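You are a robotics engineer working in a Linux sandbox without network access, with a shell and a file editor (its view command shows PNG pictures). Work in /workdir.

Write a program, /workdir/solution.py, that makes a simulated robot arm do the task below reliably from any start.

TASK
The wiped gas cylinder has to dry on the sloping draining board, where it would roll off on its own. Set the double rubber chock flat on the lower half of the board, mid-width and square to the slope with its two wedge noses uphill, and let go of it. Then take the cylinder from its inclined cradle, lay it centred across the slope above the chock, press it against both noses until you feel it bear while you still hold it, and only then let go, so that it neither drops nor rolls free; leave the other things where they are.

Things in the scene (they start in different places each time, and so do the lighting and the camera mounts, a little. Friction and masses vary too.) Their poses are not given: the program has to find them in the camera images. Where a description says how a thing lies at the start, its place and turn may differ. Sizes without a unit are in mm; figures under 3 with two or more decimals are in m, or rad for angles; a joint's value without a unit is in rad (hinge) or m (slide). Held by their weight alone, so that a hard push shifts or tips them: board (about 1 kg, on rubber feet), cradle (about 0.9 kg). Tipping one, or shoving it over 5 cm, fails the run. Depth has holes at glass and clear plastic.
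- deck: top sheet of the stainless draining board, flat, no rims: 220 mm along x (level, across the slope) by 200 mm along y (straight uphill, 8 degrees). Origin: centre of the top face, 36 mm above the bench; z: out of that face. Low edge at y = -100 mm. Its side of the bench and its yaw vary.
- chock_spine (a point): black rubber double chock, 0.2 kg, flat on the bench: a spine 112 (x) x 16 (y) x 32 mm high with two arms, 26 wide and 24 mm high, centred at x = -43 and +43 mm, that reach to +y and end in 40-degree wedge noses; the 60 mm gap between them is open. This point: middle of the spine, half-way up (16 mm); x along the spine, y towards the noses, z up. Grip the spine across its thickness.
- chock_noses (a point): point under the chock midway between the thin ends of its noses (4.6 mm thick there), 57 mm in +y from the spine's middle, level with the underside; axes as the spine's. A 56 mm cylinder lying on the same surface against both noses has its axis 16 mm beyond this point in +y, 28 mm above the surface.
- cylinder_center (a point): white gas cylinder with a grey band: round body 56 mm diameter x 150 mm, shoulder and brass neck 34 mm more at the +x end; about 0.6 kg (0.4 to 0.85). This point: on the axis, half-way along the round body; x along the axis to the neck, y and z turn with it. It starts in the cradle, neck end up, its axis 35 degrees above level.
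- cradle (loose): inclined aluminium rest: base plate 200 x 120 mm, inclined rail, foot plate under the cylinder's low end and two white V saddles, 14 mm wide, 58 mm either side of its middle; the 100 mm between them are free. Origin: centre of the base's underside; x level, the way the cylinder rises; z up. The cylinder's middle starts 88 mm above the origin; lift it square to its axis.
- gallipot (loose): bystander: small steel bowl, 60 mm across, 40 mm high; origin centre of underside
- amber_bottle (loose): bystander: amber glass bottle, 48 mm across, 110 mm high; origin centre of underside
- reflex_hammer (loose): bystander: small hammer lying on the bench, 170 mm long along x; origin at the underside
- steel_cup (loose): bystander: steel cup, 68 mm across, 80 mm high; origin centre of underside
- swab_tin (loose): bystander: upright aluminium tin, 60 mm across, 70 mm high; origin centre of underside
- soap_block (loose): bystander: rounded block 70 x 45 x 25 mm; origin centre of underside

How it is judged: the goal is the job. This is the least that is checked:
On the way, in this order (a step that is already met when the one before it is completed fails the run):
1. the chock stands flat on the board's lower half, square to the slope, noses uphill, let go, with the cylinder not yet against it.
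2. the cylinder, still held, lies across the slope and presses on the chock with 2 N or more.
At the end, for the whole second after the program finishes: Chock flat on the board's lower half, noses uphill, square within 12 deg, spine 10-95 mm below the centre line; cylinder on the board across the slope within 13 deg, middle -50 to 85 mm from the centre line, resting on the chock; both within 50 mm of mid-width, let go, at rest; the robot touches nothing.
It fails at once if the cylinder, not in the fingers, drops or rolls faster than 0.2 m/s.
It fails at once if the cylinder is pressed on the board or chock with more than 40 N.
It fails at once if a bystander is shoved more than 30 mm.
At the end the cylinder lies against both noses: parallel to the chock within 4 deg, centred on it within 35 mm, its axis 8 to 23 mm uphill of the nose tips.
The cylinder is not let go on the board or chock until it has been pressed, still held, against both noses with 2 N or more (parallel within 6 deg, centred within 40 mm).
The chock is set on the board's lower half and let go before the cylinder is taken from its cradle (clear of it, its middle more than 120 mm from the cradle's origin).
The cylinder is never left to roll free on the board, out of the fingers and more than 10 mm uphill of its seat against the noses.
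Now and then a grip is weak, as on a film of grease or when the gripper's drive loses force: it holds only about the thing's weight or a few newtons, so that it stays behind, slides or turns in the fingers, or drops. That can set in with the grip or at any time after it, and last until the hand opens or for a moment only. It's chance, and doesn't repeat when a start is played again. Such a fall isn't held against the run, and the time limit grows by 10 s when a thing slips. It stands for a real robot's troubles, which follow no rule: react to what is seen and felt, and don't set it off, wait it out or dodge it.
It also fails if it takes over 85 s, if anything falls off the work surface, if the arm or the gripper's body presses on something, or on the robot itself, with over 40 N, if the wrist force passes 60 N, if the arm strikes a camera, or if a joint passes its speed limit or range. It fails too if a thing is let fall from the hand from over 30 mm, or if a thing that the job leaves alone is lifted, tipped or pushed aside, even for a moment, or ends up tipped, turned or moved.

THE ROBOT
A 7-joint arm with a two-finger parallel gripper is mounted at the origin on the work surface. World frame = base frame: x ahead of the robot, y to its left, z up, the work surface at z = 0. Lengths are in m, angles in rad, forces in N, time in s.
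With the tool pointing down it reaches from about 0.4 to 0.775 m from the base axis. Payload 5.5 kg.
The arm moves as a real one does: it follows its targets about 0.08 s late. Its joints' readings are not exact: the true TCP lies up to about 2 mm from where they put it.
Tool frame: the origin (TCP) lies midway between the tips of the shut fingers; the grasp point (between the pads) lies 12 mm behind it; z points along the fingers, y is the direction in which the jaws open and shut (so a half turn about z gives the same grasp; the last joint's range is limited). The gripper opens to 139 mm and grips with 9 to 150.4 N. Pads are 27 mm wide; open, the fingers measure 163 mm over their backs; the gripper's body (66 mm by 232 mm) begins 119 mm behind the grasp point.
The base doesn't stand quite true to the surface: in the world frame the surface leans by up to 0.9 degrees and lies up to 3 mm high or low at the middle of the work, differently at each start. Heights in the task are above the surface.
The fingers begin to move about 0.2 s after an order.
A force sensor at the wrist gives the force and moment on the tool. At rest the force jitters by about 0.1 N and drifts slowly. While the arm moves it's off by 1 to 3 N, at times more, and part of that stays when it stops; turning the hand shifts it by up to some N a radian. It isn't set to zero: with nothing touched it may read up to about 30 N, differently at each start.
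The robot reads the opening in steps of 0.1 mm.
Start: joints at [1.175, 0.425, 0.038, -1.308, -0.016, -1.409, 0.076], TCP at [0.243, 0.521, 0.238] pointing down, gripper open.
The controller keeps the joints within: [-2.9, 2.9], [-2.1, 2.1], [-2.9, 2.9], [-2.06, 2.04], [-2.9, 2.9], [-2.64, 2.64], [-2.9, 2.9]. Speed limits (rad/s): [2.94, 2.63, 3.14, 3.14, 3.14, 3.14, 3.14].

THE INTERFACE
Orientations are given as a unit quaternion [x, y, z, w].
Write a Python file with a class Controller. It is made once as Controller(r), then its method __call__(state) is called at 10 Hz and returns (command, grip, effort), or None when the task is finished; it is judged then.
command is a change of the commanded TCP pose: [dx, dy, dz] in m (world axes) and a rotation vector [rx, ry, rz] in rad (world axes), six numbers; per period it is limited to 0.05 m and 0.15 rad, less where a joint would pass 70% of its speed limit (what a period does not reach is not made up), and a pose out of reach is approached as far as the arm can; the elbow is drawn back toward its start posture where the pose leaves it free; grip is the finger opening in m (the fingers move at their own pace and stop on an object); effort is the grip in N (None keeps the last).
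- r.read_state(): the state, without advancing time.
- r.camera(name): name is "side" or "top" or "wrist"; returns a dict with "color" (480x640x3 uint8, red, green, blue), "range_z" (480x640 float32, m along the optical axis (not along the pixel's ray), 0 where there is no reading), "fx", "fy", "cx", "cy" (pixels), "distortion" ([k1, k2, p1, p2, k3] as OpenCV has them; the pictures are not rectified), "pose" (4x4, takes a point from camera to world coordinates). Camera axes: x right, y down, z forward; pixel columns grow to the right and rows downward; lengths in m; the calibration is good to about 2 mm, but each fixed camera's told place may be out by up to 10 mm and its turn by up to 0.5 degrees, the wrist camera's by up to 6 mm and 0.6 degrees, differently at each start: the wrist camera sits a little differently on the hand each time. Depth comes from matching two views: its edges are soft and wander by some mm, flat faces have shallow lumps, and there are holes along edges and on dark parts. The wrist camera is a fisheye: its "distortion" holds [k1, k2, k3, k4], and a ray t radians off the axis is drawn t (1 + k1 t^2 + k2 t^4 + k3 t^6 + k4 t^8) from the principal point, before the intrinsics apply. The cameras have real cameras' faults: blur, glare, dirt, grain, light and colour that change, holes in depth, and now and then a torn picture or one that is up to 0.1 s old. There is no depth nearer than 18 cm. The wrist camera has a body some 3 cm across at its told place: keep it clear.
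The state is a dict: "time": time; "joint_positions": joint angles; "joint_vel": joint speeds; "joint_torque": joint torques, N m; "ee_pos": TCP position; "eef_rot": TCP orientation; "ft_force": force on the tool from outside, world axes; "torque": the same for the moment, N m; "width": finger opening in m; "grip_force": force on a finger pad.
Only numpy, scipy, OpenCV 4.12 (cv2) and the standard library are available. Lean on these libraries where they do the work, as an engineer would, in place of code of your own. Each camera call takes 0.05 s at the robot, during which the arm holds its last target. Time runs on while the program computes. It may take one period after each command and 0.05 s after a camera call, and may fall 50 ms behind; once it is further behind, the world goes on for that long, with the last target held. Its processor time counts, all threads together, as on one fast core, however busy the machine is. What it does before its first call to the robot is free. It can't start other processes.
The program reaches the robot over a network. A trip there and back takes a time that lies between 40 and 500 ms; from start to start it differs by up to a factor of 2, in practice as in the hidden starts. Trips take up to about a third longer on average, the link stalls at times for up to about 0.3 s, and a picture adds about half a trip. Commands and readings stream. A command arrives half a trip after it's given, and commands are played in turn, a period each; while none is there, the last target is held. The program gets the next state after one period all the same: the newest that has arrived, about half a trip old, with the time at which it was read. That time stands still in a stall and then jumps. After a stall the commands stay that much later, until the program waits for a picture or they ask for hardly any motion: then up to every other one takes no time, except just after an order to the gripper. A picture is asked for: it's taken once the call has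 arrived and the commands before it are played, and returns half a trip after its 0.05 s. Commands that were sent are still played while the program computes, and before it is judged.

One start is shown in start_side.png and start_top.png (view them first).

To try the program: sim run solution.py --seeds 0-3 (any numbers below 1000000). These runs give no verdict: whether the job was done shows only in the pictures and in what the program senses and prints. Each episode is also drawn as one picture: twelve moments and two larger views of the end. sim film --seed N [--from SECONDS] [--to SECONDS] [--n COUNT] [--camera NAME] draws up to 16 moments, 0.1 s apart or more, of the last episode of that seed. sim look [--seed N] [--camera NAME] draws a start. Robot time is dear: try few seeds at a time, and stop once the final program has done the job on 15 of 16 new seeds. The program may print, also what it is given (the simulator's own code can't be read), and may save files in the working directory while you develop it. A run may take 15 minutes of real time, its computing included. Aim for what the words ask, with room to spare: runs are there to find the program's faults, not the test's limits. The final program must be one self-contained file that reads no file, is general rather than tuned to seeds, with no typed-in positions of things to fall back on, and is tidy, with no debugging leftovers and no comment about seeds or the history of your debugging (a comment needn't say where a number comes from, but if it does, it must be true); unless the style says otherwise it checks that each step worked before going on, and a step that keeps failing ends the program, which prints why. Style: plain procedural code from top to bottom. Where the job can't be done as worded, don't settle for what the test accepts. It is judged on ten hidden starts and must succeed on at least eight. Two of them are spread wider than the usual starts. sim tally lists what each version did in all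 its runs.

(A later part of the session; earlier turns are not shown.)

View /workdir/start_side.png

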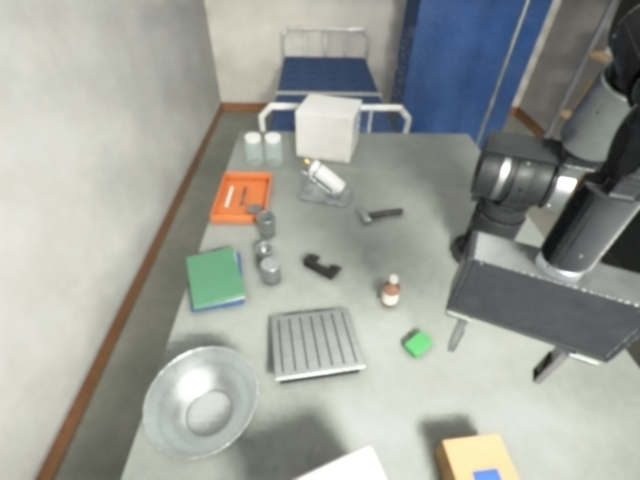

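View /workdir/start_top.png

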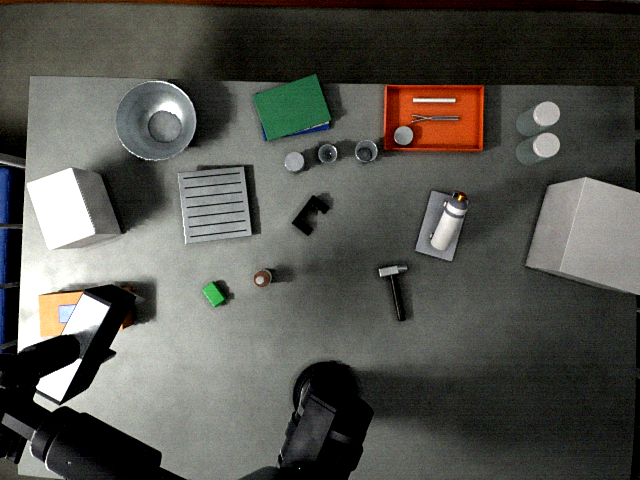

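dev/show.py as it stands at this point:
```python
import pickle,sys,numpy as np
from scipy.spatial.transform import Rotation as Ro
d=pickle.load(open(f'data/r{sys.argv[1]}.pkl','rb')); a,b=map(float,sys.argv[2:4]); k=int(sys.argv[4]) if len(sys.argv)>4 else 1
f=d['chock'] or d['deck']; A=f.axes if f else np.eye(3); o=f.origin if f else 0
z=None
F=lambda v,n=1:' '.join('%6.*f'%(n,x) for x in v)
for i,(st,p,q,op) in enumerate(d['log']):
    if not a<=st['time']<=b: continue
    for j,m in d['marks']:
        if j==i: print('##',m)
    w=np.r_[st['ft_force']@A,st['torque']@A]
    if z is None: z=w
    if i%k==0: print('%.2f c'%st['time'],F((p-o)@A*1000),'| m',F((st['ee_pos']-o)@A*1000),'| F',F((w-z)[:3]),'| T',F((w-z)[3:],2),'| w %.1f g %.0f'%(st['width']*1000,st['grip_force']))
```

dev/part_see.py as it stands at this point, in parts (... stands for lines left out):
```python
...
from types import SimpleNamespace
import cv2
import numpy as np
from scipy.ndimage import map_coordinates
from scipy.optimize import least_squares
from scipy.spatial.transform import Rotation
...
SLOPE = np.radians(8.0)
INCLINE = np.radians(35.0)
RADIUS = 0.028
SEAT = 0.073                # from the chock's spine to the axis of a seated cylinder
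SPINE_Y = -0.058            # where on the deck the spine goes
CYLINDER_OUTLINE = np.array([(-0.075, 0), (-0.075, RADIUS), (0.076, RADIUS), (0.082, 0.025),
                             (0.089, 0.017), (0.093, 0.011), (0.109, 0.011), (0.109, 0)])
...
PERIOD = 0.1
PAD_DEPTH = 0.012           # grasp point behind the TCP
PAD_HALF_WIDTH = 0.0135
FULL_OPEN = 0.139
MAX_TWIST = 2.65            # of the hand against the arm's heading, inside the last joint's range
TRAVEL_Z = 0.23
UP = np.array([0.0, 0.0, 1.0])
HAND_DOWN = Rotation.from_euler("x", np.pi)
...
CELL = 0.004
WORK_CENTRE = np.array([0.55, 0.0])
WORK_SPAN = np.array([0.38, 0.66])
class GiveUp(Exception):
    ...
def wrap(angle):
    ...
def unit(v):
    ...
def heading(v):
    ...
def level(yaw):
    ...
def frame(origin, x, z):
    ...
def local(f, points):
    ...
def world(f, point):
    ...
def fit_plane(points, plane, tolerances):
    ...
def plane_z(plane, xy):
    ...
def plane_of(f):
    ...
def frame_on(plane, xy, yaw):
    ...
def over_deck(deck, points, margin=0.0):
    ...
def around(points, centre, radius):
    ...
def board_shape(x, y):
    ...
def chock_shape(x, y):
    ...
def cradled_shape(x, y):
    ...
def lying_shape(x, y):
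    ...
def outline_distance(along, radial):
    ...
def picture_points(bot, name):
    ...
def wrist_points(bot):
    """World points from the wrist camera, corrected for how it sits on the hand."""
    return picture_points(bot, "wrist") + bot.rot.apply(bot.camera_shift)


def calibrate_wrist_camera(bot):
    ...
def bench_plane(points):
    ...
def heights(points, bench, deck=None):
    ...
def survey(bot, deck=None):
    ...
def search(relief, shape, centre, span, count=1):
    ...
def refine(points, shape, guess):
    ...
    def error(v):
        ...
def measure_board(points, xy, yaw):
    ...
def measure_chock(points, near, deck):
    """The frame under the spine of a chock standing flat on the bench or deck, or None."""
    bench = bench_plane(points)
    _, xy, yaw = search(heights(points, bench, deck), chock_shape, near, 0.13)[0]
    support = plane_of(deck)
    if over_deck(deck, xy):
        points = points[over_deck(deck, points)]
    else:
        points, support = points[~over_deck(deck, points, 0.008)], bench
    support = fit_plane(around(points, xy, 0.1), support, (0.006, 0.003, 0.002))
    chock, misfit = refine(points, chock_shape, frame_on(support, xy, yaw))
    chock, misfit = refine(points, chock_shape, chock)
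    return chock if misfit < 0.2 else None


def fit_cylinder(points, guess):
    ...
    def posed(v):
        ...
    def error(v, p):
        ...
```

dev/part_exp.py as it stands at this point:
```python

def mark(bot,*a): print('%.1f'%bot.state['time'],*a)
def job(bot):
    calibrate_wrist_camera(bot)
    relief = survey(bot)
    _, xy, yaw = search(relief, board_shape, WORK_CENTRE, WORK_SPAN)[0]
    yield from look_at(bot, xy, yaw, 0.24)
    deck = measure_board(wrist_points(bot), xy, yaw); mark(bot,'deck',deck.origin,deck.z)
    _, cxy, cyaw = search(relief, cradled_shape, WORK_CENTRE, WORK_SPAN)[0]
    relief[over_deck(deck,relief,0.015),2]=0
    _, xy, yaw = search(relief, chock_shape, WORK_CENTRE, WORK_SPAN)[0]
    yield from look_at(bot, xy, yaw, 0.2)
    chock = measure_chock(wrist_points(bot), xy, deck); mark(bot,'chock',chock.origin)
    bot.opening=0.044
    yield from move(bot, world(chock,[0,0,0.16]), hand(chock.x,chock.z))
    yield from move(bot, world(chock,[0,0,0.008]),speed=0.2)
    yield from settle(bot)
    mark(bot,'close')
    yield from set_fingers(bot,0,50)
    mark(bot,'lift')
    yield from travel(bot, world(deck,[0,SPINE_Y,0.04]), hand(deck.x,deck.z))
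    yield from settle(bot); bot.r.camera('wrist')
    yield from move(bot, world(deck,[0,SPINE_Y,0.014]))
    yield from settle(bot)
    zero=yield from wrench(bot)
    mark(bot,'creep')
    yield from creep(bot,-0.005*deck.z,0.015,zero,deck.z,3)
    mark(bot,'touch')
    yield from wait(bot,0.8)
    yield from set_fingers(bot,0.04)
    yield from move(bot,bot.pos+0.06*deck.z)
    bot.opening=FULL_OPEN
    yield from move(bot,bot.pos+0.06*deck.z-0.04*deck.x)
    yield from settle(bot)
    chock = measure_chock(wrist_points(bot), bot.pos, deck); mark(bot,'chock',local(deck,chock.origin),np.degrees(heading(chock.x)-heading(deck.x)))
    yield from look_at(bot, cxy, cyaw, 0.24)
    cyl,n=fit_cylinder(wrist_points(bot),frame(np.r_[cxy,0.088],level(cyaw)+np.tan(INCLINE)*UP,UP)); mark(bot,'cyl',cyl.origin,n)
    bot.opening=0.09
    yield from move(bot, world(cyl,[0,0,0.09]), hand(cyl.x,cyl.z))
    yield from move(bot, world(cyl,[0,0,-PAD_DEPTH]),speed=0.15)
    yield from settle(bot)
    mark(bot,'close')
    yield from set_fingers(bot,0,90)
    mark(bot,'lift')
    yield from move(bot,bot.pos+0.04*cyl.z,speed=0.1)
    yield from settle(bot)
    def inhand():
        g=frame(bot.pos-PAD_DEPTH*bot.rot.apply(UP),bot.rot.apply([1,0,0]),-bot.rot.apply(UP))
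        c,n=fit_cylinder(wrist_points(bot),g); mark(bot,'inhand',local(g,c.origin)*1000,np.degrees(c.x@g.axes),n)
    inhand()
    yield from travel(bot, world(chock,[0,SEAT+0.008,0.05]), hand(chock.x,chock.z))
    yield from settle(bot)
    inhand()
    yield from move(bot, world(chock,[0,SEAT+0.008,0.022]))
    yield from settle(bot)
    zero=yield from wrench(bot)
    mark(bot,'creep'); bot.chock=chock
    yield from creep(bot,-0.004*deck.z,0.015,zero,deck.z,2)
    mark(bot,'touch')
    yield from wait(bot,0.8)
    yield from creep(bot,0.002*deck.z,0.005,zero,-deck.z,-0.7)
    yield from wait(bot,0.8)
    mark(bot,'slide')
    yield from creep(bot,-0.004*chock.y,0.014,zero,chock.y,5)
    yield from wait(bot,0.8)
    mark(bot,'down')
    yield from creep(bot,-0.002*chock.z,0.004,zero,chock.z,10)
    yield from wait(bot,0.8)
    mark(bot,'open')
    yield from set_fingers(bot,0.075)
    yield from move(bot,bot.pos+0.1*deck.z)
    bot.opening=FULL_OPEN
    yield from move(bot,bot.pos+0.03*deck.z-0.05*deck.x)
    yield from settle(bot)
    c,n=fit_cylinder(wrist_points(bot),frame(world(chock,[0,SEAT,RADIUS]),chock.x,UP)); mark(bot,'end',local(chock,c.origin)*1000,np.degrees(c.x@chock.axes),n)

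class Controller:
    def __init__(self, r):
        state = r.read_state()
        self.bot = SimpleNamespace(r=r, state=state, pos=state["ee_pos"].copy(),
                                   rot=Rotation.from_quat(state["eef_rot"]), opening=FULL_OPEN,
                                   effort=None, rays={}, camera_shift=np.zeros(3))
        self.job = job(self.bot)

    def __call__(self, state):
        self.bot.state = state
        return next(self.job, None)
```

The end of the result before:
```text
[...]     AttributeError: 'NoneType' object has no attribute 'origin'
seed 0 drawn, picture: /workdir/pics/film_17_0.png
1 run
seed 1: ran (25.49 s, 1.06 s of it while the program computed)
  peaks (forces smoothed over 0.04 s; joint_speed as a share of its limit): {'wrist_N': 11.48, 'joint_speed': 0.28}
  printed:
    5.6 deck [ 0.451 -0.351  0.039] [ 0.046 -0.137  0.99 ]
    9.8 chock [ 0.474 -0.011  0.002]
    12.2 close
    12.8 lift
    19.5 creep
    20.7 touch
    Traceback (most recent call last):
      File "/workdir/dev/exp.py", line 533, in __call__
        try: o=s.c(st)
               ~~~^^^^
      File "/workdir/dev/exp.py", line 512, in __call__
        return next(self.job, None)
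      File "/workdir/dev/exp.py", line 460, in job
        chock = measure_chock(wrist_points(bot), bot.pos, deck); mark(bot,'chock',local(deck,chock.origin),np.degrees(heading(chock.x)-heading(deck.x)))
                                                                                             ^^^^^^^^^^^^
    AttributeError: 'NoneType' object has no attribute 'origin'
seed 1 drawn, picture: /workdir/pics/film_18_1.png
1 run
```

```bash
cd /workdir; python3 dev/show.py 0 7.5 20; python3 dev/show.py 1 11.5 14 ;  python3 dev/show.py 1 19 23
```

View /workdir/pics/film_17_0.png

```text
7.51 c  495.9  -36.9  142.4 | m  497.0  -36.5  164.2 | F    0.0    0.0    0.0 | T   0.00   0.00   0.00 | w 44.2 g 0
7.62 c  495.8  -36.7  126.8 | m  497.8  -36.5  159.1 | F   -0.5   -0.4    0.1 | T  -0.01   0.08   0.01 | w 44.0 g 0
7.72 c  495.6  -36.4  109.0 | m  497.4  -36.4  147.8 | F   -0.7    0.4   -0.3 | T  -0.02   0.08   0.00 | w 44.0 g 0
7.81 c  495.5  -36.2   90.2 | m  496.9  -36.3  133.6 | F    0.6    0.7   -1.0 | T  -0.02   0.07   0.01 | w 44.0 g 0
7.92 c  495.4  -35.9   71.3 | m  496.5  -36.2  114.7 | F   -0.7    2.1    0.9 | T  -0.02   0.05  -0.00 | w 44.0 g 0
8.02 c  495.3  -35.6   53.6 | m  496.3  -35.9   96.1 | F   -0.9   -1.5   -1.5 | T  -0.02   0.05  -0.00 | w 44.0 g 0
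8.12 c  495.2  -35.4   37.9 | m  496.0  -35.5   77.1 | F   -1.0    0.2   -0.4 | T  -0.02   0.05   0.01 | w 44.0 g 0
8.22 c  495.1  -35.2   25.4 | m  495.7  -35.2   58.8 | F   -1.1    0.5   -0.9 | T  -0.02   0.05   0.01 | w 44.0 g 0
8.32 c  495.0  -35.1   17.2 | m  495.3  -34.9   42.2 | F   -0.5   -1.2   -1.4 | T  -0.02   0.03   0.01 | w 44.0 g 0
8.41 c  495.0  -35.1   14.2 | m  494.9  -34.8   29.5 | F   -0.1   -0.7   -1.1 | T  -0.03   0.03   0.00 | w 44.0 g 0
8.52 c  495.0  -35.1   14.2 | m  494.5  -34.7   18.8 | F   -0.6    0.6   -2.1 | T  -0.02   0.03  -0.00 | w 44.0 g 0
8.62 c  495.0  -35.1   14.2 | m  494.5  -34.7   14.4 | F   -0.1   -1.1   -2.2 | T  -0.02   0.05   0.00 | w 44.0 g 0
8.71 c  495.0  -35.1   14.2 | m  494.9  -34.8   13.9 | F   -0.5   -0.5   -1.0 | T  -0.02   0.07   0.00 | w 44.0 g 0
## 8.8 close
8.81 c  495.0  -35.1   14.2 | m  495.1  -34.7   14.1 | F   -0.2   -0.4   -1.1 | T  -0.03   0.06   0.00 | w 44.0 g 0
8.92 c  495.0  -35.1   14.2 | m  495.2  -34.6   14.4 | F   -0.4   -0.4   -0.9 | T  -0.02   0.05   0.00 | w 44.0 g 0
9.02 c  495.0  -35.1   14.2 | m  495.3  -34.6   14.4 | F   -0.3   -0.4   -0.8 | T  -0.02   0.06   0.01 | w 44.0 g 0
9.12 c  495.0  -35.1   14.2 | m  495.2  -34.6   14.4 | F   -0.3   -0.5   -1.0 | T  -0.02   0.05  -0.00 | w 39.2 g 0
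9.22 c  495.0  -35.1   14.2 | m  495.4  -34.6   14.5 | F   -0.9    0.2    5.6 | T   0.29   0.23  -0.00 | w 15.7 g 52
## 9.3 lift
9.32 c  495.0  -35.1   18.4 | m  495.4  -34.6   14.4 | F   -0.3    0.7    2.3 | T   0.24   0.03   0.01 | w 15.7 g 50
9.42 c  495.0  -35.1   30.2 | m  495.4  -34.6   14.5 | F    0.9    1.7    0.4 | T   0.47  -0.26   0.02 | w 15.7 g 50
9.45 c  495.0  -35.1   47.9 | m  495.3  -34.7   14.6 | F    0.4   -0.6   -3.7 | T  -0.09  -0.07   0.00 | w 15.7 g 50
9.61 c  495.0  -35.1   70.1 | m  493.4  -34.9   24.2 | F    1.5   -1.0   -3.4 | T  -0.07   0.04   0.00 | w 15.7 g 50
9.72 c  495.0  -35.1   95.4 | m  494.2  -34.9   42.0 | F   -1.4   -0.7   -5.6 | T  -0.06  -0.02  -0.01 | w 15.7 g 50
9.82 c  495.0  -35.1  122.1 | m  494.9  -34.8   63.8 | F    0.3   -0.4   -5.1 | T  -0.04   0.01  -0.00 | w 15.7 g 50
9.92 c  495.0  -35.1  148.8 | m  495.3  -34.7   88.8 | F   -0.6    0.9   -5.5 | T  -0.05   0.02  -0.00 | w 15.7 g 50
10.02 c  495.0  -35.1  174.0 | m  495.5  -34.9  115.6 | F   -0.8    1.6   -5.6 | T  -0.05   0.04   0.01 | w 15.7 g 50
10.12 c  495.0  -35.1  196.3 | m  495.6  -35.1  142.8 | F    1.1   -0.7   -4.8 | T  -0.06   0.04   0.00 | w 15.7 g 50
10.22 c  495.0  -35.1  214.0 | m  495.8  -34.7  168.7 | F   -2.2    1.0   -2.4 | T  -0.04   0.05   0.01 | w 15.7 g 50
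10.31 c  495.0  -35.1  225.8 | m  495.9  -34.6  190.2 | F   -0.5   -1.4   -2.2 | T  -0.04   0.07   0.00 | w 15.7 g 50
10.42 c  495.0  -35.1  230.0 | m  495.9  -34.6  211.1 | F   -0.6    0.4   -0.9 | T  -0.04   0.08   0.01 | w 15.7 g 50
10.51 c  495.6  -32.8  230.0 | m  496.0  -34.7  223.7 | F   -0.2   -1.4   -1.1 | T  -0.03   0.08   0.00 | w 15.7 g 50
10.62 c  497.4  -26.4  230.0 | m  495.9  -34.7  230.6 | F    0.0   -1.3   -1.6 | T  -0.08   0.06   0.01 | w 15.7 g 50
10.72 c  499.9  -16.2  230.0 | m  495.8  -33.8  231.3 | F   -0.3   -1.2   -2.0 | T  -0.11   0.07   0.02 | w 15.7 g 50
10.82 c  502.9   -2.8  230.0 | m  496.8  -29.8  230.9 | F   -1.0   -3.2   -3.2 | T  -0.21   0.07   0.02 | w 15.7 g 50
10.92 c  506.0   13.6  230.0 | m  499.1  -20.8  230.6 | F    1.0   -2.3   -3.5 | T  -0.19   0.07   0.02 | w 15.7 g 50
11.02 c  508.9   32.3  230.0 | m  501.9   -8.2  230.5 | F    0.6   -2.0   -2.3 | T  -0.21   0.07   0.01 | w 15.7 g 50
11.12 c  511.3   52.9  230.0 | m  504.7    7.4  230.5 | F   -1.0   -2.7   -3.5 | T  -0.23   0.07   0.03 | w 15.7 g 50
11.22 c  512.9   74.8  230.0 | m  507.2   25.5  230.5 | F   -1.8    0.3   -5.1 | T  -0.27   0.13   0.03 | w 15.7 g 50
11.31 c  513.5   97.6  230.0 | m  509.6   44.2  230.4 | F   -0.3   -3.0   -2.2 | T  -0.28   0.10   0.03 | w 15.7 g 50
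11.41 c  513.1  120.5  230.0 | m  511.5   66.1  230.3 | F    1.3   -3.4   -5.6 | T  -0.32   0.12   0.04 | w 15.7 g 50
11.52 c  511.7  143.1  230.0 | m  512.6   90.8  230.2 | F   -0.2   -1.6   -5.2 | T  -0.35   0.16   0.04 | w 15.7 g 50
11.61 c  509.5  164.5  230.0 | m  512.5  111.8  230.2 | F   -0.7   -1.9   -2.8 | T  -0.38   0.19   0.04 | w 15.7 g 50
11.72 c  506.7  184.3  230.0 | m  511.4  136.5  230.2 | F   -0.0   -2.8   -2.1 | T  -0.41   0.22   0.06 | w 15.7 g 50
11.82 c  503.5  201.8  230.0 | m  509.3  158.3  230.2 | F   -1.4   -2.1   -2.1 | T  -0.43   0.26   0.06 | w 15.7 g 50
11.92 c  500.4  216.4  230.0 | m  506.7  178.7  230.3 | F    2.2   -1.3   -1.7 | T  -0.46   0.31   0.07 | w 15.7 g 50
12.02 c  497.8  227.5  230.0 | m  504.1  197.1  230.5 | F    0.1   -1.7   -4.4 | T  -0.48   0.35   0.08 | w 15.7 g 50
12.11 c  496.0  234.6  230.0 | m  501.4  211.6  230.4 | F    0.6   -1.0   -3.3 | T  -0.49   0.36   0.08 | w 15.7 g 50
12.22 c  495.3  237.1  230.0 | m  498.1  224.8  229.8 | F    0.4   -1.1   -2.3 | T  -0.46   0.40   0.09 | w 15.7 g 50
12.31 c  495.3  237.1  225.7 | m  496.2  232.1  229.6 | F    0.4   -0.5   -3.2 | T  -0.49   0.41   0.09 | w 15.7 g 50
12.42 c  495.3  237.1  214.0 | m  495.3  236.3  229.6 | F   -0.9    0.3   -2.5 | T  -0.51   0.46   0.11 | w 15.7 g 50
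12.52 c  495.3  237.1  196.7 | m  495.7  237.4  227.3 | F   -0.0   -0.1   -1.7 | T  -0.58   0.43   0.11 | w 15.7 g 50
12.62 c  495.3  237.1  175.8 | m  496.3  237.6  219.3 | F   -0.5   -0.5    0.2 | T  -0.59   0.42   0.11 | w 15.7 g 50
12.72 c  495.3  237.1  153.0 | m  496.2  237.4  203.7 | F   -0.8   -2.4   -2.1 | T  -0.62   0.42   0.11 | w 15.7 g 50
12.82 c  495.3  237.1  130.2 | m  496.0  237.4  183.3 | F   -0.8   -1.8   -2.9 | T  -0.62   0.42   0.10 | w 15.7 g 50
12.92 c  495.3  237.1  109.3 | m  495.8  237.3  160.8 | F    0.5   -1.8   -3.8 | T  -0.63   0.40   0.11 | w 15.7 g 50
13.02 c  495.3  237.1   92.1 | m  495.6  237.2  137.7 | F    1.2   -3.3   -4.1 | T  -0.63   0.39   0.10 | w 15.7 g 50
13.12 c  495.3  237.1   80.4 | m  495.3  237.1  115.8 | F   -0.7    0.0   -3.2 | T  -0.63   0.38   0.11 | w 15.7 g 50
13.22 c  495.3  237.1   76.1 | m  495.0  236.9   97.0 | F    0.0   -1.4   -3.4 | T  -0.64   0.37   0.10 | w 15.7 g 50
13.32 c  495.3  237.1   76.1 | m  494.5  236.7   83.1 | F    0.8   -1.7   -5.1 | T  -0.64   0.37   0.10 | w 15.7 g 50
13.42 c  495.3  237.1   76.1 | m  494.5  236.7   76.3 | F    0.5   -0.5   -4.4 | T  -0.65   0.41   0.10 | w 15.7 g 50
13.52 c  495.3  237.1   76.1 | m  495.1  237.1   75.7 | F   -0.2   -0.6   -3.3 | T  -0.64   0.42   0.11 | w 15.7 g 50
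13.61 c  495.3  237.1   76.1 | m  495.4  237.5   76.2 | F    0.1   -1.0   -3.2 | T  -0.63   0.41   0.10 | w 15.7 g 50
13.72 c  495.3  237.1   76.1 | m  495.7  237.9   76.7 | F    0.1   -0.9   -3.0 | T  -0.60   0.40   0.10 | w 15.7 g 50
13.82 c  495.4  237.7   72.1 | m  495.7  237.7   76.6 | F    0.2   -1.3   -3.1 | T  -0.64   0.40   0.10 | w 15.7 g 50
14.06 c  495.7  239.1   63.2 | m  495.6  237.4   76.4 | F   -0.1   -0.8   -2.6 | T  -0.63   0.46   0.11 | w 15.7 g 50
14.15 c  496.0  240.5   54.4 | m  496.6  238.0   75.3 | F   -0.1   -0.3   -1.8 | T  -0.61   0.42   0.11 | w 15.7 g 50
14.26 c  496.1  241.1   50.4 | m  497.5  239.1   68.3 | F    0.8   -1.7   -2.9 | T  -0.60   0.36   0.10 | w 15.7 g 50
14.36 c  496.1  241.1   50.4 | m  496.5  240.2   57.6 | F    0.5   -1.3   -4.0 | T  -0.61   0.36   0.10 | w 15.7 g 50
14.45 c  496.1  241.1   50.4 | m  495.1  240.6   50.3 | F    0.1   -0.7   -5.2 | T  -0.64   0.42   0.11 | w 15.7 g 50
14.55 c  496.1  241.1   50.4 | m  495.0  240.9   48.5 | F    0.8   -0.8   -2.8 | T  -0.58   0.33   0.09 | w 15.7 g 50
14.66 c  496.1  241.1   50.4 | m  495.6  241.1   49.4 | F   -0.1   -1.3   -3.2 | T  -0.63   0.38   0.10 | w 15.7 g 50
14.76 c  496.1  241.1   50.4 | m  496.1  241.5   50.4 | F    0.2   -1.1   -2.9 | T  -0.62   0.39   0.10 | w 15.7 g 50
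14.85 c  496.1  241.1   50.4 | m  496.3  241.7   50.7 | F    0.2   -1.2   -3.1 | T  -0.62   0.40   0.10 | w 15.7 g 50
14.96 c  496.1  241.1   50.4 | m  496.4  241.6   50.8 | F    0.2   -1.1   -3.1 | T  -0.63   0.40   0.10 | w 15.7 g 50
15.06 c  496.1  241.1   50.4 | m  496.5  241.5   50.7 | F    0.2   -1.0   -3.0 | T  -0.62   0.40   0.10 | w 15.7 g 50
## 15.2 creep
15.15 c  496.1  241.2   49.9 | m  496.3  241.4   50.6 | F   -0.0   -1.0   -3.2 | T  -0.64   0.41   0.10 | w 15.7 g 50
15.26 c  496.1  241.2   49.4 | m  496.3  241.4   50.6 | F    0.1   -1.2   -3.1 | T  -0.64   0.40   0.11 | w 15.7 g 50
15.36 c  496.1  241.3   48.9 | m  496.5  241.5   50.5 | F    0.3   -1.3   -3.2 | T  -0.62   0.41   0.10 | w 15.7 g 50
15.46 c  496.2  241.4   48.4 | m  496.6  241.6   50.3 | F    0.3   -1.0   -3.0 | T  -0.63   0.41   0.10 | w 15.7 g 50
15.56 c  496.2  241.5   47.9 | m  496.8  241.8   50.2 | F    0.1   -1.5   -3.0 | T  -0.63   0.41   0.11 | w 15.7 g 50
15.65 c  496.2  241.5   47.4 | m  496.8  241.9   49.8 | F    0.7   -1.6   -3.1 | T  -0.63   0.40   0.10 | w 15.7 g 50
15.76 c  496.2  241.6   46.9 | m  496.7  241.9   48.9 | F    0.9   -1.1   -3.2 | T  -0.63   0.40   0.10 | w 15.7 g 50
15.86 c  496.2  241.7   46.4 | m  496.5  241.9   48.0 | F    0.4   -1.0   -3.4 | T  -0.63   0.41   0.11 | w 15.7 g 50
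15.95 c  496.2  241.8   45.9 | m  496.4  241.9   47.4 | F    0.3   -0.8   -3.1 | T  -0.62   0.41   0.10 | w 15.7 g 50
16.05 c  496.2  241.9   45.4 | m  496.5  242.0   46.9 | F    0.3   -1.2   -3.1 | T  -0.62   0.40   0.10 | w 15.7 g 50
16.16 c  496.3  241.9   45.0 | m  496.5  242.0   46.4 | F    0.2   -1.0   -2.9 | T  -0.63   0.40   0.11 | w 15.7 g 50
16.26 c  496.3  242.0   44.5 | m  496.5  242.1   45.9 | F   -0.8   -1.2   -0.3 | T  -0.56   0.56   0.13 | w 15.7 g 50
## 16.4 touch
16.36 c  496.3  242.0   44.5 | m  496.4  242.2   45.7 | F   -4.4   -2.7   13.4 | T  -0.49   1.30   0.26 | w 15.7 g 50
16.40 c  496.3  242.0   44.5 | m  496.4  242.2   45.6 | F   -5.8   -3.3   15.6 | T  -0.53   1.60   0.30 | w 15.7 g 50
16.56 c  496.3  242.0   44.5 | m  496.4  242.2   45.6 | F   -7.8   -3.9   22.7 | T  -0.42   2.09   0.38 | w 15.7 g 50
16.66 c  496.3  242.0   44.5 | m  496.4  242.2   45.6 | F   -8.3   -4.1   24.5 | T  -0.39   2.23   0.40 | w 15.7 g 50
16.76 c  496.3  242.0   44.5 | m  496.4  242.2   45.6 | F   -8.9   -4.1   26.3 | T  -0.35   2.37   0.43 | w 15.7 g 50
16.85 c  496.3  242.0   44.5 | m  496.5  242.2   45.6 | F   -9.4   -4.3   27.8 | T  -0.34   2.50   0.45 | w 15.7 g 50
16.96 c  496.3  242.0   44.5 | m  496.5  242.2   45.5 | F  -10.0   -4.6   29.6 | T  -0.31   2.63   0.47 | w 15.7 g 50
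17.06 c  496.3  242.0   44.5 | m  496.5  242.2   45.5 | F  -10.4   -4.7   31.3 | T  -0.29   2.76   0.49 | w 15.7 g 50
17.16 c  496.3  242.0   44.5 | m  496.5  242.2   45.5 | F  -11.0   -4.9   32.8 | T  -0.26   2.87   0.50 | w 15.7 g 50
17.26 c  496.3  242.0   44.5 | m  496.5  242.2   45.5 | F  -11.4   -5.0   34.3 | T  -0.24   2.99   0.53 | w 15.7 g 50
17.36 c  496.3  242.0   44.5 | m  496.5  242.2   45.5 | F  -11.9   -5.3   35.6 | T  -0.22   3.10   0.55 | w 15.7 g 50
17.46 c  496.3  242.0   44.5 | m  496.9  242.3   45.3 | F    0.8   -1.0   -0.1 | T  -0.48   0.31   0.09 | w 20.5 g 0
17.56 c  496.3  242.0   44.5 | m  496.8  242.4   44.9 | F   -0.0   -1.0   -1.3 | T  -0.50   0.39   0.11 | w 37.0 g 0
17.66 c  496.3  242.0   44.5 | m  496.7  242.3   44.8 | F    0.0   -1.1   -1.1 | T  -0.52   0.39   0.11 | w 39.6 g 0
17.75 c  496.2  241.5   47.7 | m  496.6  242.3   44.7 | F    0.1   -1.2   -1.1 | T  -0.52   0.39   0.11 | w 39.9 g 0
17.86 c  495.9  240.2   56.2 | m  496.6  242.3   44.7 | F    0.1   -0.9   -1.2 | T  -0.50   0.39   0.11 | w 40.0 g 0
17.96 c  495.6  238.4   67.8 | m  495.5  241.6   45.2 | F   -0.2    0.0   -1.5 | T  -0.53   0.36   0.10 | w 40.0 g 0
18.05 c  495.2  236.4   80.4 | m  494.1  240.9   50.4 | F   -0.5   -0.9   -2.1 | T  -0.50   0.40   0.11 | w 40.0 g 0
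18.16 c  494.8  234.6   92.0 | m  494.8  239.5   63.4 | F   -0.4   -1.6   -2.7 | T  -0.51   0.36   0.10 | w 40.0 g 0
18.26 c  494.6  233.2  100.4 | m  495.7  237.6   77.7 | F   -0.1   -1.6   -1.3 | T  -0.51   0.38   0.10 | w 40.0 g 0
18.36 c  494.5  232.7  103.7 | m  495.9  235.7   90.6 | F    0.4   -1.4    1.5 | T  -0.51   0.39   0.11 | w 40.0 g 0
18.45 c  492.2  232.7  107.0 | m  495.7  234.3   99.3 | F   -0.6   -1.2    0.0 | T  -0.52   0.40   0.11 | w 40.0 g 0
18.56 c  486.4  232.7  115.5 | m  495.5  233.4  104.4 | F   -0.0   -1.0    0.6 | T  -0.51   0.32   0.10 | w 40.0 g 0
18.66 c  478.4  232.7  127.1 | m  493.6  232.5  106.2 | F    1.8   -1.0   -2.3 | T  -0.52   0.25   0.09 | w 40.0 g 0
18.75 c  469.7  232.7  139.8 | m  488.8  231.8  110.7 | F    1.1   -1.8   -1.5 | T  -0.55   0.31   0.09 | w 43.4 g 0
18.86 c  461.8  232.6  151.4 | m  480.7  232.0  122.8 | F    0.7    0.9   -2.3 | T  -0.54   0.34   0.10 | w 69.4 g 0
18.96 c  456.0  232.6  159.9 | m  472.6  232.9  137.3 | F    0.4    0.1   -0.8 | T  -0.50   0.39   0.11 | w 98.2 g 0
19.05 c  453.7  232.6  163.2 | m  465.3  233.4  149.6 | F   -0.7   -1.7   -0.1 | T  -0.50   0.42   0.11 | w 124.9 g 0
19.16 c  453.7  232.6  163.2 | m  458.3  233.7  160.2 | F   -1.8   -1.6    0.7 | T  -0.50   0.49   0.11 | w 137.3 g 0
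19.25 c  453.7  232.6  163.2 | m  455.2  233.8  164.5 | F   -1.4   -1.1    0.1 | T  -0.49   0.45   0.11 | w 138.5 g 0
19.36 c  453.7  232.6  163.2 | m  454.1  233.4  164.6 | F   -0.0   -1.4   -1.7 | T  -0.52   0.40   0.11 | w 138.7 g 0
19.46 c  453.7  232.6  163.2 | m  453.8  233.1  163.5 | F    0.1   -1.0   -1.3 | T  -0.51   0.37   0.10 | w 138.7 g 0
19.56 c  453.7  232.6  163.2 | m  453.7  233.0  163.0 | F    0.5   -1.1   -1.1 | T  -0.50   0.37   0.10 | w 138.7 g 0
## Traceback (most recent call last):
  File "/workdir/dev/exp.py", line 533, in __call__
    try: o=s.c(st)
           ~~~^^^^
  File "/workdir/dev/exp.py", line 512, in __call__
    return next(self.job, None)
  File "/workdir/dev/exp.py", line 460, in job
    chock = measure_chock(wrist_points(bot), bot.pos, deck); mark(bot,'chock',local(deck,chock.origin),np.degrees(heading(chock.x)-heading(deck.x)))
                                                                                         ^^^^^^^^^^^^
AttributeError: 'NoneType' object has no attribute 'origin'

19.66 c  453.7  232.6  163.2 | m  453.7  232.8  162.9 | F    0.4   -0.7   -0.8 | T  -0.50   0.36   0.10 | w 138.7 g 0
11.54 c  474.4  -11.2   33.3 | m  475.0  -10.8   74.9 | F    0.0    0.0    0.0 | T   0.00   0.00   0.00 | w 44.0 g 0
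11.64 c  474.3  -11.3   20.8 | m  474.5  -10.9   56.4 | F    0.9    0.1   -0.8 | T   0.00  -0.00  -0.00 | w 44.0 g 0
11.74 c  474.2  -11.3   12.5 | m  474.0  -11.0   39.4 | F    1.9    0.2   -0.5 | T  -0.00  -0.01   0.00 | w 44.0 g 0
11.84 c  474.1  -11.3    9.5 | m  473.5  -11.0   25.2 | F    1.1    1.2    0.1 | T  -0.00  -0.00   0.00 | w 44.0 g 0
11.94 c  474.1  -11.3    9.5 | m  473.1  -11.1   14.7 | F    1.9    0.8   -1.2 | T  -0.01   0.01   0.00 | w 44.0 g 0
12.04 c  474.1  -11.3    9.5 | m  473.0  -11.2    9.5 | F    1.8    1.4   -1.8 | T  -0.00   0.02   0.00 | w 44.0 g 0
12.14 c  474.1  -11.3    9.5 | m  473.6  -11.3    8.8 | F    1.4    1.6   -1.1 | T   0.01   0.01   0.00 | w 44.0 g 0
## 12.2 close
12.24 c  474.1  -11.3    9.5 | m  473.6  -11.6    9.1 | F    1.3    1.3   -0.4 | T  -0.02   0.01  -0.00 | w 44.0 g 0
12.34 c  474.1  -11.3    9.5 | m  473.5  -11.6    9.3 | F    1.4    1.2   -0.8 | T   0.00   0.02   0.00 | w 44.0 g 0
12.44 c  474.1  -11.3    9.5 | m  473.9  -11.5    9.5 | F    1.5    1.2   -0.6 | T   0.00   0.01   0.01 | w 44.0 g 0
12.54 c  474.1  -11.3    9.5 | m  474.2  -11.4    9.8 | F    1.2    1.5   -0.6 | T   0.00   0.01   0.00 | w 41.9 g 0
12.64 c  474.1  -11.3    9.5 | m  474.4  -11.4    9.9 | F    1.3    1.5   -0.7 | T   0.00   0.01   0.00 | w 19.2 g 0
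12.74 c  474.1  -11.3    9.5 | m  474.5  -11.3   10.0 | F    1.0    1.2   -2.6 | T   0.02   0.01   0.01 | w 15.7 g 50
## 12.8 lift
12.84 c  474.1  -11.3   13.9 | m  474.6  -11.3   10.1 | F    1.3    1.6   -2.7 | T   0.03   0.00  -0.00 | w 15.7 g 50
12.94 c  474.1  -11.3   25.8 | m  474.6  -11.3    9.9 | F    1.5    1.4   -0.4 | T   0.01  -0.02   0.00 | w 15.7 g 50
13.04 c  474.1  -11.3   44.0 | m  473.9  -11.2   10.9 | F    1.3    1.5   -3.4 | T   0.04  -0.04   0.01 | w 15.7 g 50
13.14 c  474.1  -11.3   66.7 | m  472.1  -11.2   17.8 | F    1.1    3.2   -4.1 | T   0.03   0.04   0.00 | w 15.7 g 50
13.24 c  474.1  -11.3   92.5 | m  472.5  -11.4   33.8 | F    2.9    2.1   -4.2 | T   0.02  -0.02   0.00 | w 15.7 g 50
13.34 c  474.1  -11.3  119.8 | m  473.4  -11.3   55.5 | F    3.2    0.5   -5.1 | T   0.03  -0.03  -0.00 | w 15.7 g 50
13.44 c  474.1  -11.3  147.1 | m  474.0  -11.2   80.7 | F   -0.7   -0.6   -4.2 | T   0.03  -0.02   0.00 | w 15.7 g 50
13.54 c  474.1  -11.3  172.8 | m  474.3  -11.2  107.8 | F    0.3    1.2   -2.9 | T   0.04  -0.01   0.00 | w 15.7 g 50
13.64 c  474.1  -11.3  195.5 | m  474.6  -11.2  135.6 | F    2.2    1.5   -4.2 | T   0.03  -0.01  -0.00 | w 15.7 g 50
13.74 c  474.1  -11.3  213.7 | m  474.8  -11.2  162.4 | F    2.8    0.5   -1.7 | T   0.03   0.01  -0.00 | w 15.7 g 50
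13.84 c  474.1  -11.3  225.7 | m  474.9  -11.2  186.7 | F    2.4    1.2   -4.1 | T   0.03   0.02   0.01 | w 15.7 g 50
13.94 c  474.1  -11.3  230.0 | m  475.0  -11.2  207.0 | F    0.9    2.1   -2.2 | T   0.03   0.02  -0.00 | w 15.7 g 50
19.00 c  464.6 -408.6   44.4 | m  464.2 -408.1   45.4 | F    0.0    0.0    0.0 | T   0.00   0.00   0.00 | w 15.7 g 50
19.10 c  464.6 -408.6   44.4 | m  464.0 -407.8   43.0 | F    0.7   -0.5    1.6 | T  -0.01  -0.02  -0.01 | w 15.7 g 50
19.20 c  464.6 -408.6   44.4 | m  464.1 -408.2   42.9 | F    0.4   -0.9    1.7 | T  -0.03  -0.02  -0.00 | w 15.7 g 50
19.30 c  464.6 -408.6   44.4 | m  464.3 -408.5   43.6 | F    0.7   -0.8    1.4 | T  -0.02  -0.01   0.00 | w 15.7 g 50
19.40 c  464.6 -408.6   44.4 | m  464.5 -408.6   44.1 | F    1.0   -0.9    1.7 | T  -0.01  -0.01  -0.01 | w 15.7 g 50
## 19.5 creep
19.50 c  464.5 -408.5   43.9 | m  464.6 -408.7   44.4 | F    0.6   -0.6    1.8 | T  -0.01  -0.01  -0.00 | w 15.7 g 50
19.60 c  464.5 -408.4   43.4 | m  464.6 -408.6   44.3 | F    0.7   -0.7    1.8 | T  -0.01   0.00  -0.01 | w 15.7 g 50
19.70 c  464.5 -408.4   42.9 | m  464.6 -408.6   44.1 | F    0.4   -1.0    2.0 | T  -0.01  -0.01  -0.01 | w 15.7 g 50
19.80 c  464.5 -408.3   42.4 | m  464.5 -408.5   43.6 | F    0.9   -1.1    1.7 | T  -0.01  -0.01  -0.01 | w 15.7 g 50
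19.90 c  464.4 -408.2   41.9 | m  464.5 -408.4   43.0 | F    0.5   -0.7    1.5 | T  -0.01  -0.00  -0.01 | w 15.7 g 50
20.00 c  464.4 -408.2   41.4 | m  464.5 -408.3   42.5 | F    0.5   -0.7    1.7 | T  -0.01  -0.01  -0.00 | w 15.7 g 50
20.10 c  464.4 -408.1   40.9 | m  464.5 -408.3   42.1 | F    0.4   -0.6    1.4 | T  -0.01  -0.00  -0.01 | w 15.7 g 50
20.20 c  464.4 -408.0   40.4 | m  464.4 -408.2   41.6 | F    0.5   -0.3    2.0 | T  -0.01  -0.01  -0.00 | w 15.7 g 50
20.30 c  464.4 -408.0   39.9 | m  464.4 -408.1   41.1 | F    0.5   -0.7    1.5 | T  -0.01  -0.00  -0.01 | w 15.7 g 50
20.40 c  464.3 -407.9   39.4 | m  464.4 -408.1   40.6 | F    0.4   -0.7    1.5 | T  -0.01  -0.01  -0.01 | w 15.7 g 50
20.50 c  464.3 -407.8   38.9 | m  464.4 -408.0   40.1 | F    0.7   -0.6    1.5 | T  -0.01  -0.00  -0.01 | w 15.7 g 50
20.60 c  464.3 -407.8   38.4 | m  464.3 -407.9   39.6 | F    0.4   -0.8    1.6 | T  -0.01  -0.01  -0.01 | w 15.7 g 50
## 20.7 touch
20.70 c  464.3 -407.8   38.4 | m  464.3 -407.9   39.3 | F    0.3    0.1   10.2 | T   0.54   0.20  -0.01 | w 15.7 g 50
20.80 c  464.3 -407.8   38.4 | m  464.3 -407.9   39.3 | F   -0.4    0.7   15.3 | T   0.94   0.41   0.00 | w 15.7 g 50
20.90 c  464.3 -407.8   38.4 | m  464.3 -407.9   39.3 | F   -0.5    0.7   15.1 | T   0.96   0.46   0.01 | w 15.7 g 50
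21.00 c  464.3 -407.8   38.4 | m  464.3 -407.9   39.3 | F   -0.6    0.9   15.0 | T   0.95   0.46   0.01 | w 15.7 g 50
21.10 c  464.3 -407.8   38.4 | m  464.3 -407.9   39.3 | F   -0.6    0.9   15.1 | T   0.96   0.46   0.01 | w 15.7 g 50
21.20 c  464.3 -407.8   38.4 | m  464.3 -407.9   39.3 | F   -0.5    1.0   15.0 | T   0.96   0.46   0.01 | w 15.7 g 50
21.30 c  464.3 -407.8   38.4 | m  464.3 -407.9   39.3 | F   -0.6    0.9   15.0 | T   0.96   0.47   0.01 | w 15.7 g 50
21.40 c  464.3 -407.8   38.4 | m  464.3 -407.9   39.3 | F   -0.5    1.0   15.0 | T   0.97   0.47   0.01 | w 15.7 g 50
21.50 c  464.3 -407.8   38.4 | m  464.3 -407.9   39.3 | F   -0.7    0.9   15.1 | T   0.96   0.47   0.01 | w 15.7 g 50
21.60 c  464.3 -407.8   38.4 | m  464.3 -407.9   39.3 | F   -0.6    0.9   15.0 | T   0.96   0.47   0.01 | w 15.7 g 50
21.70 c  464.3 -407.8   38.4 | m  464.3 -407.9   39.3 | F   -0.6    0.9   15.0 | T   0.96   0.47   0.01 | w 15.7 g 50
21.80 c  464.3 -407.8   38.4 | m  464.4 -407.9   39.2 | F    1.0   -0.7    3.8 | T   0.08  -0.01  -0.02 | w 17.8 g 0
21.90 c  464.3 -407.8   38.4 | m  464.4 -407.9   38.7 | F    0.2   -0.8    4.1 | T   0.11   0.02  -0.01 | w 35.6 g 0
22.00 c  464.3 -407.8   38.4 | m  464.3 -407.8   38.5 | F    0.4   -0.8    3.9 | T   0.10   0.03  -0.01 | w 39.5 g 0
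22.10 c  464.3 -407.8   38.4 | m  464.2 -407.7   38.3 | F    0.6   -0.6    3.9 | T   0.10   0.02  -0.01 | w 39.9 g 0
22.20 c  464.5 -408.4   42.8 | m  464.2 -407.7   38.3 | F    0.6   -0.7    4.2 | T   0.10   0.03  -0.01 | w 40.0 g 0
22.30 c  465.0 -409.9   53.8 | m  464.3 -407.7   38.4 | F    0.6   -0.6    4.0 | T   0.11   0.03  -0.01 | w 40.0 g 0
22.40 c  465.7 -411.9   68.1 | m  464.2 -407.7   39.8 | F    0.5   -0.2    2.8 | T   0.10   0.02  -0.01 | w 40.0 g 0
22.50 c  466.3 -413.8   82.4 | m  464.1 -408.3   47.5 | F   -0.6   -1.1    3.1 | T   0.11   0.03  -0.00 | w 40.0 g 0
22.60 c  466.8 -415.4   93.4 | m  465.2 -410.7   61.3 | F    1.4    0.3    4.5 | T   0.11   0.03  -0.01 | w 40.0 g 0
22.70 c  467.0 -416.0   97.8 | m  466.4 -413.5   76.9 | F    0.2   -2.6    4.8 | T   0.11   0.03  -0.01 | w 40.0 g 0
22.80 c  465.0 -416.9  101.1 | m  467.3 -415.6   90.1 | F    0.1   -0.2    5.0 | T   0.12   0.03  -0.01 | w 40.0 g 0
22.90 c  459.8 -419.4  109.7 | m  467.7 -416.7   97.5 | F    1.4   -0.8    5.2 | T   0.09   0.00  -0.01 | w 40.0 g 0
23.00 c  452.8 -422.8  121.4 | m  466.2 -416.4   99.7 | F    1.5   -0.2    4.1 | T   0.11  -0.03  -0.02 | w 40.0 g 0
```

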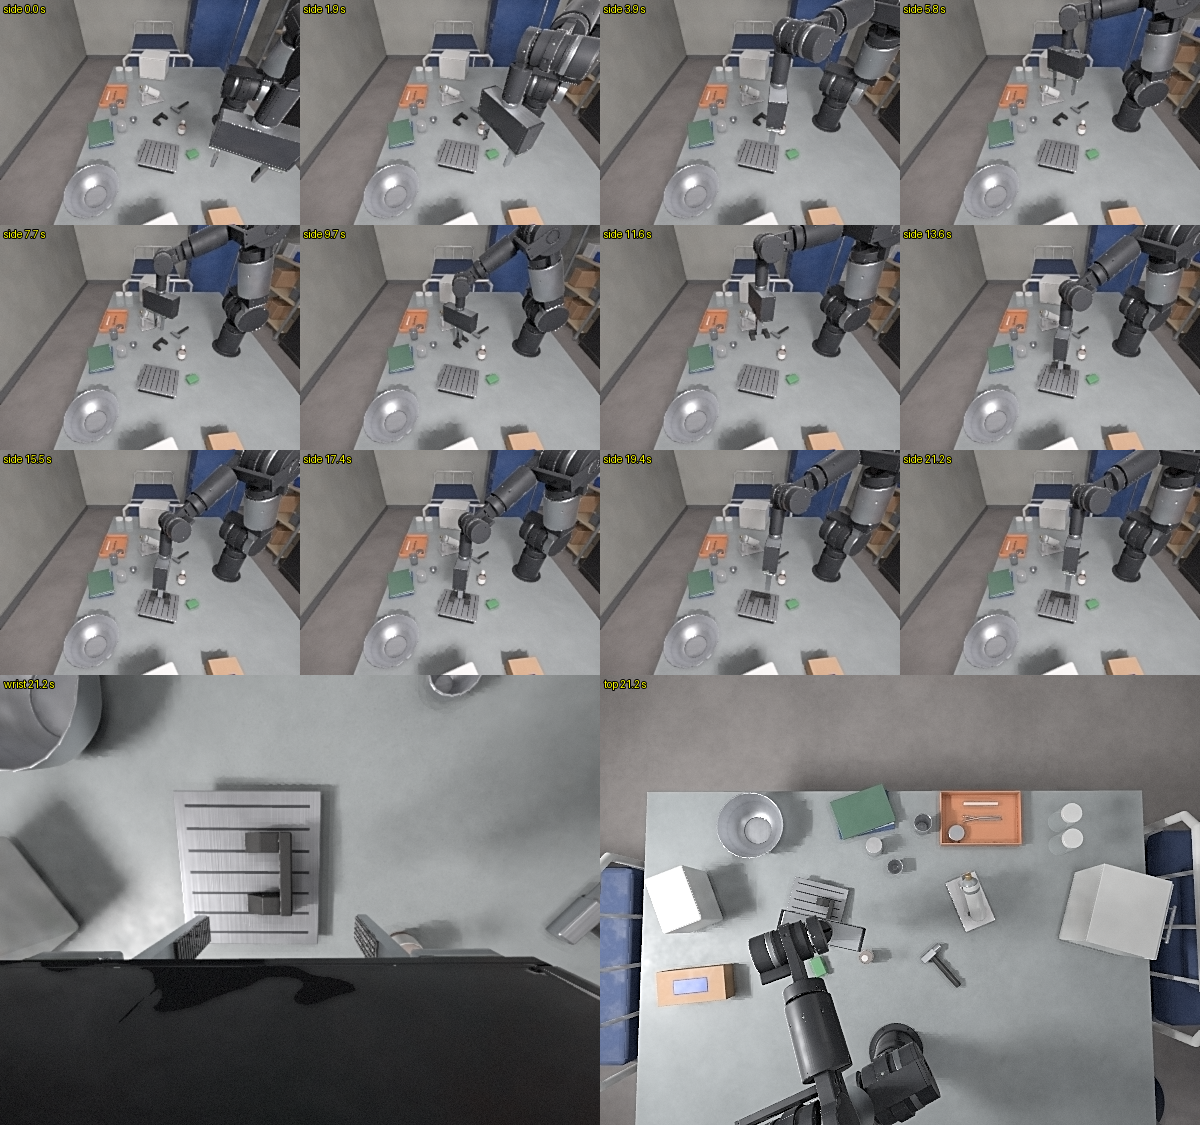

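```bash
cd /workdir; cat > dev/t4.py <<'E'
from part_see import *
import pickle,time,part_see
np.set_printoptions(precision=4,suppress=True,linewidth=200)
class R:
    def camera(s,n): return s.shot
r=R(); bot=SimpleNamespace(r=r,rays={},camera_shift=np.zeros(3))
for fn in ('refine','search'):
    def mk(orig,fn):
        def rf(*a):
            o=orig(*a); print('  ',fn,o if fn=='search' else (o[0].origin,o[1])); return o
        return rf
    setattr(part_see,fn,mk(getattr(part_see,fn),fn))
for s in (0,1):
    d=pickle.load(open(f'data/r{s}.pkl','rb')); sh=d['shots']
    def P(i):
        r.shot=sh[i][2]; bot.state=sh[i][1]; bot.rot=Rotation.from_quat(bot.state['eef_rot']); return wrist_points(bot)
    deck=measure_board(P(5),[np.array([.51,.3]),np.array([.45,-.35])][s],[-.2,.2][s])
    p=P(-1)
    print(measure_chock(p,bot.state['ee_pos'],deck))
E
python3 dev/t4.py
```

```text
   refine (array([0.5069, 0.2984, 0.009 ]), np.float64(0.013205135018562875))
   refine (array([0.5069, 0.2986, 0.0091]), np.float64(0.013189231664074482))
   search [(np.float32(0.4591583), array([0.5797, 0.2667]), np.float64(-3.141592653589793))]
   refine (array([0.5847, 0.262 , 0.0434]), np.float64(0.6465553321164722))
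   refine (array([0.5847, 0.262 , 0.0434]), np.float64(0.6713296249449135))
None
   refine (array([ 0.4476, -0.3463,  0.0022]), np.float64(0.016046610866918515))
   refine (array([ 0.4478, -0.3469,  0.0022]), np.float64(0.014920730953733034))
   search [(np.float32(0.49061412), array([ 0.4574, -0.4032]), np.float64(-2.9670597283903604))]
   refine (array([ 0.4607, -0.4007,  0.0322]), np.float64(0.48389413808561094))
   refine (array([ 0.4607, -0.4007,  0.0322]), np.float64(0.5125241625458763))
None
```

```bash
cd /workdir; python3 - <<'E'
s=open('dev/part_see.py').read()
s=s.replace('''    """World points from the wrist camera, corrected for how it sits on the hand."""
    return picture_points(bot, "wrist") + bot.rot.apply(bot.camera_shift)
''','''    """World points from the wrist camera, corrected for how it sits on the hand, less the fingers."""
    points = picture_points(bot, "wrist") + bot.rot.apply(bot.camera_shift)
    x, y, z = bot.rot.inv().apply(points - bot.state["ee_pos"]).T
    return points[(abs(x) > 0.03) | (abs(y) < bot.state["width"] / 2 - 0.005) | (z > 0.02)]
''')
s=s.replace('''    _, xy, yaw = search(heights(points, bench, deck), chock_shape, near, 0.13)[0]
''','''    relief = heights(points, bench, deck)
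    _, xy, yaw = search(relief[relief[:, 2] < 0.05], chock_shape, near, 0.15)[0]
''')
open('dev/part_see.py','w').write(s)
s=open('dev/part_exp.py').read()
s=s.replace('''    yield from creep(bot,-0.005*deck.z,0.015,zero,deck.z,3)
''','''    yield from creep(bot,-0.003*deck.z,0.015,zero,deck.z,2)
    yield from step(bot,bot.pos+0.0008*deck.z,bot.rot)
''').replace("SPINE_Y,0.014","SPINE_Y,0.012")
s=s.replace('''    yield from creep(bot,-0.004*deck.z,0.015,zero,deck.z,2)
''','''    yield from creep(bot,-0.002*deck.z,0.015,zero,deck.z,1.5)
    yield from step(bot,bot.pos+0.0005*deck.z,bot.rot)
''').replace("0.008,0.022","0.008,0.021").replace("0.002*deck.z,0.005,zero,-deck.z,-0.7)","0.001*deck.z,0.005,zero,-deck.z,-0.7)").replace("-0.004*chock.y,0.014,zero,chock.y,5","-0.003*chock.y,0.012,zero,chock.y,4").replace("-0.002*chock.z,0.004,zero,chock.z,10","-0.0007*chock.z,0.004,zero,chock.z,8")
open('dev/part_exp.py','w').write(s)
E
python3 dev/t4.py
cat dev/part_see.py dev/part_move.py dev/part_exp.py dev/wrap.py > dev/exp.py; for s in 0 1; do sim run dev/exp.py --seeds $s-$s; mv data/last.pkl data/r$s.pkl; done
```

```text
   refine (array([0.5069, 0.2984, 0.009 ]), np.float64(0.013205135018562875))
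   refine (array([0.5069, 0.2986, 0.0091]), np.float64(0.013189231664074482))
   search [(np.float32(0.051286817), array([0.4917, 0.2427]), np.float64(-0.17453292519943295))]
   refine (array([0.493 , 0.2446, 0.0377]), np.float64(0.0359478458020066))
   refine (array([0.493 , 0.2446, 0.0377]), np.float64(0.03594685521699598))
namespace(origin=array([0.493 , 0.2446, 0.0377]), x=array([ 0.9729, -0.231 , -0.0038]), y=array([0.2287, 0.9605, 0.1587]), z=array([-0.0331, -0.1553,  0.9873]), axes=array([[ 0.9729,  0.2287, -0.0331],
       [-0.231 ,  0.9605, -0.1553],
       [-0.0038,  0.1587,  0.9873]]))
   refine (array([ 0.4476, -0.3463,  0.0022]), np.float64(0.016046610866918515))
   refine (array([ 0.4478, -0.3469,  0.0022]), np.float64(0.014920730953733034))
   search [(np.float32(0.05523914), array([ 0.4614, -0.4032]), np.float64(0.17453292519943295))]
   refine (array([ 0.4613, -0.4021,  0.032 ]), np.float64(0.034427753692701436))
   refine (array([ 0.4613, -0.4021,  0.032 ]), np.float64(0.03439670043426621))
namespace(origin=array([ 0.4613, -0.4021,  0.032 ]), x=array([ 0.9725,  0.2325, -0.012 ]), y=array([-0.2283,  0.9628,  0.1447]), z=array([ 0.0452, -0.138 ,  0.9894]), axes=array([[ 0.9725, -0.2283,  0.0452],
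       [ 0.2325,  0.9628, -0.138 ],
       [-0.012 ,  0.1447,  0.9894]]))
seed 0: ran (48.83 s, 1.29 s of it while the program computed)
  peaks (forces smoothed over 0.04 s; joint_speed as a share of its limit): {'wrist_N': 9.48, 'joint_speed': 0.59}
  printed:
    2.9 deck [0.51  0.299 0.046] [-0.03  -0.155  0.988]
    6.5 chock [ 0.495 -0.035  0.006]
    8.8 close
    9.3 lift
    15.3 creep
    16.6 touch
    19.9 chock [-0.001 -0.056  0.001] -0.10259651835913157
    22.9 cyl [ 0.547 -0.281  0.092] 2317
    25.4 close
    26.0 lift
    26.8 inhand [-1.791 -0.313  1.301] [57.295 -0.129 -0.137] 4546
    31.3 inhand [-1.69   0.337  1.007] [57.295  0.141 -0.121] 4589
    32.6 creep
    36.3 touch
    38.0 slide
    42.8 down
    44.5 open
    47.2 end [-2.83  70.945 26.814] [57.296  0.079  0.039] 3061
seed 0 drawn, picture: /workdir/pics/film_19_0.png
1 run
seed 1: ran (54.57 s, 1.18 s of it while the program computed)
  peaks (forces smoothed over 0.04 s; joint_speed as a share of its limit): {'wrist_N': 9.75, 'joint_speed': 0.55}
  printed:
    5.5 deck [ 0.451 -0.351  0.039] [ 0.045 -0.137  0.99 ]
    9.7 chock [ 0.474 -0.012  0.001]
    12.2 close
    12.8 lift
    19.6 creep
    20.9 touch
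    24.1 chock [ 0.    -0.057  0.001] -0.19105254587005419
    28.3 cyl [0.558 0.4   0.088] 2319
    31.1 close
    31.7 lift
    32.8 inhand [ 1.036 -1.229  0.217] [57.296 -0.008 -0.08 ] 4636
    37.9 inhand [ 1.561 -0.042  0.597] [57.296  0.148 -0.066] 4656
    39.2 creep
    42.3 touch
    44.3 slide
    49.1 down
    50.6 open
    53.0 end [ 1.147 70.488 27.482] [57.296 -0.022  0.084] 3072
seed 1 drawn, picture: /workdir/pics/film_20_1.png
1 run
```

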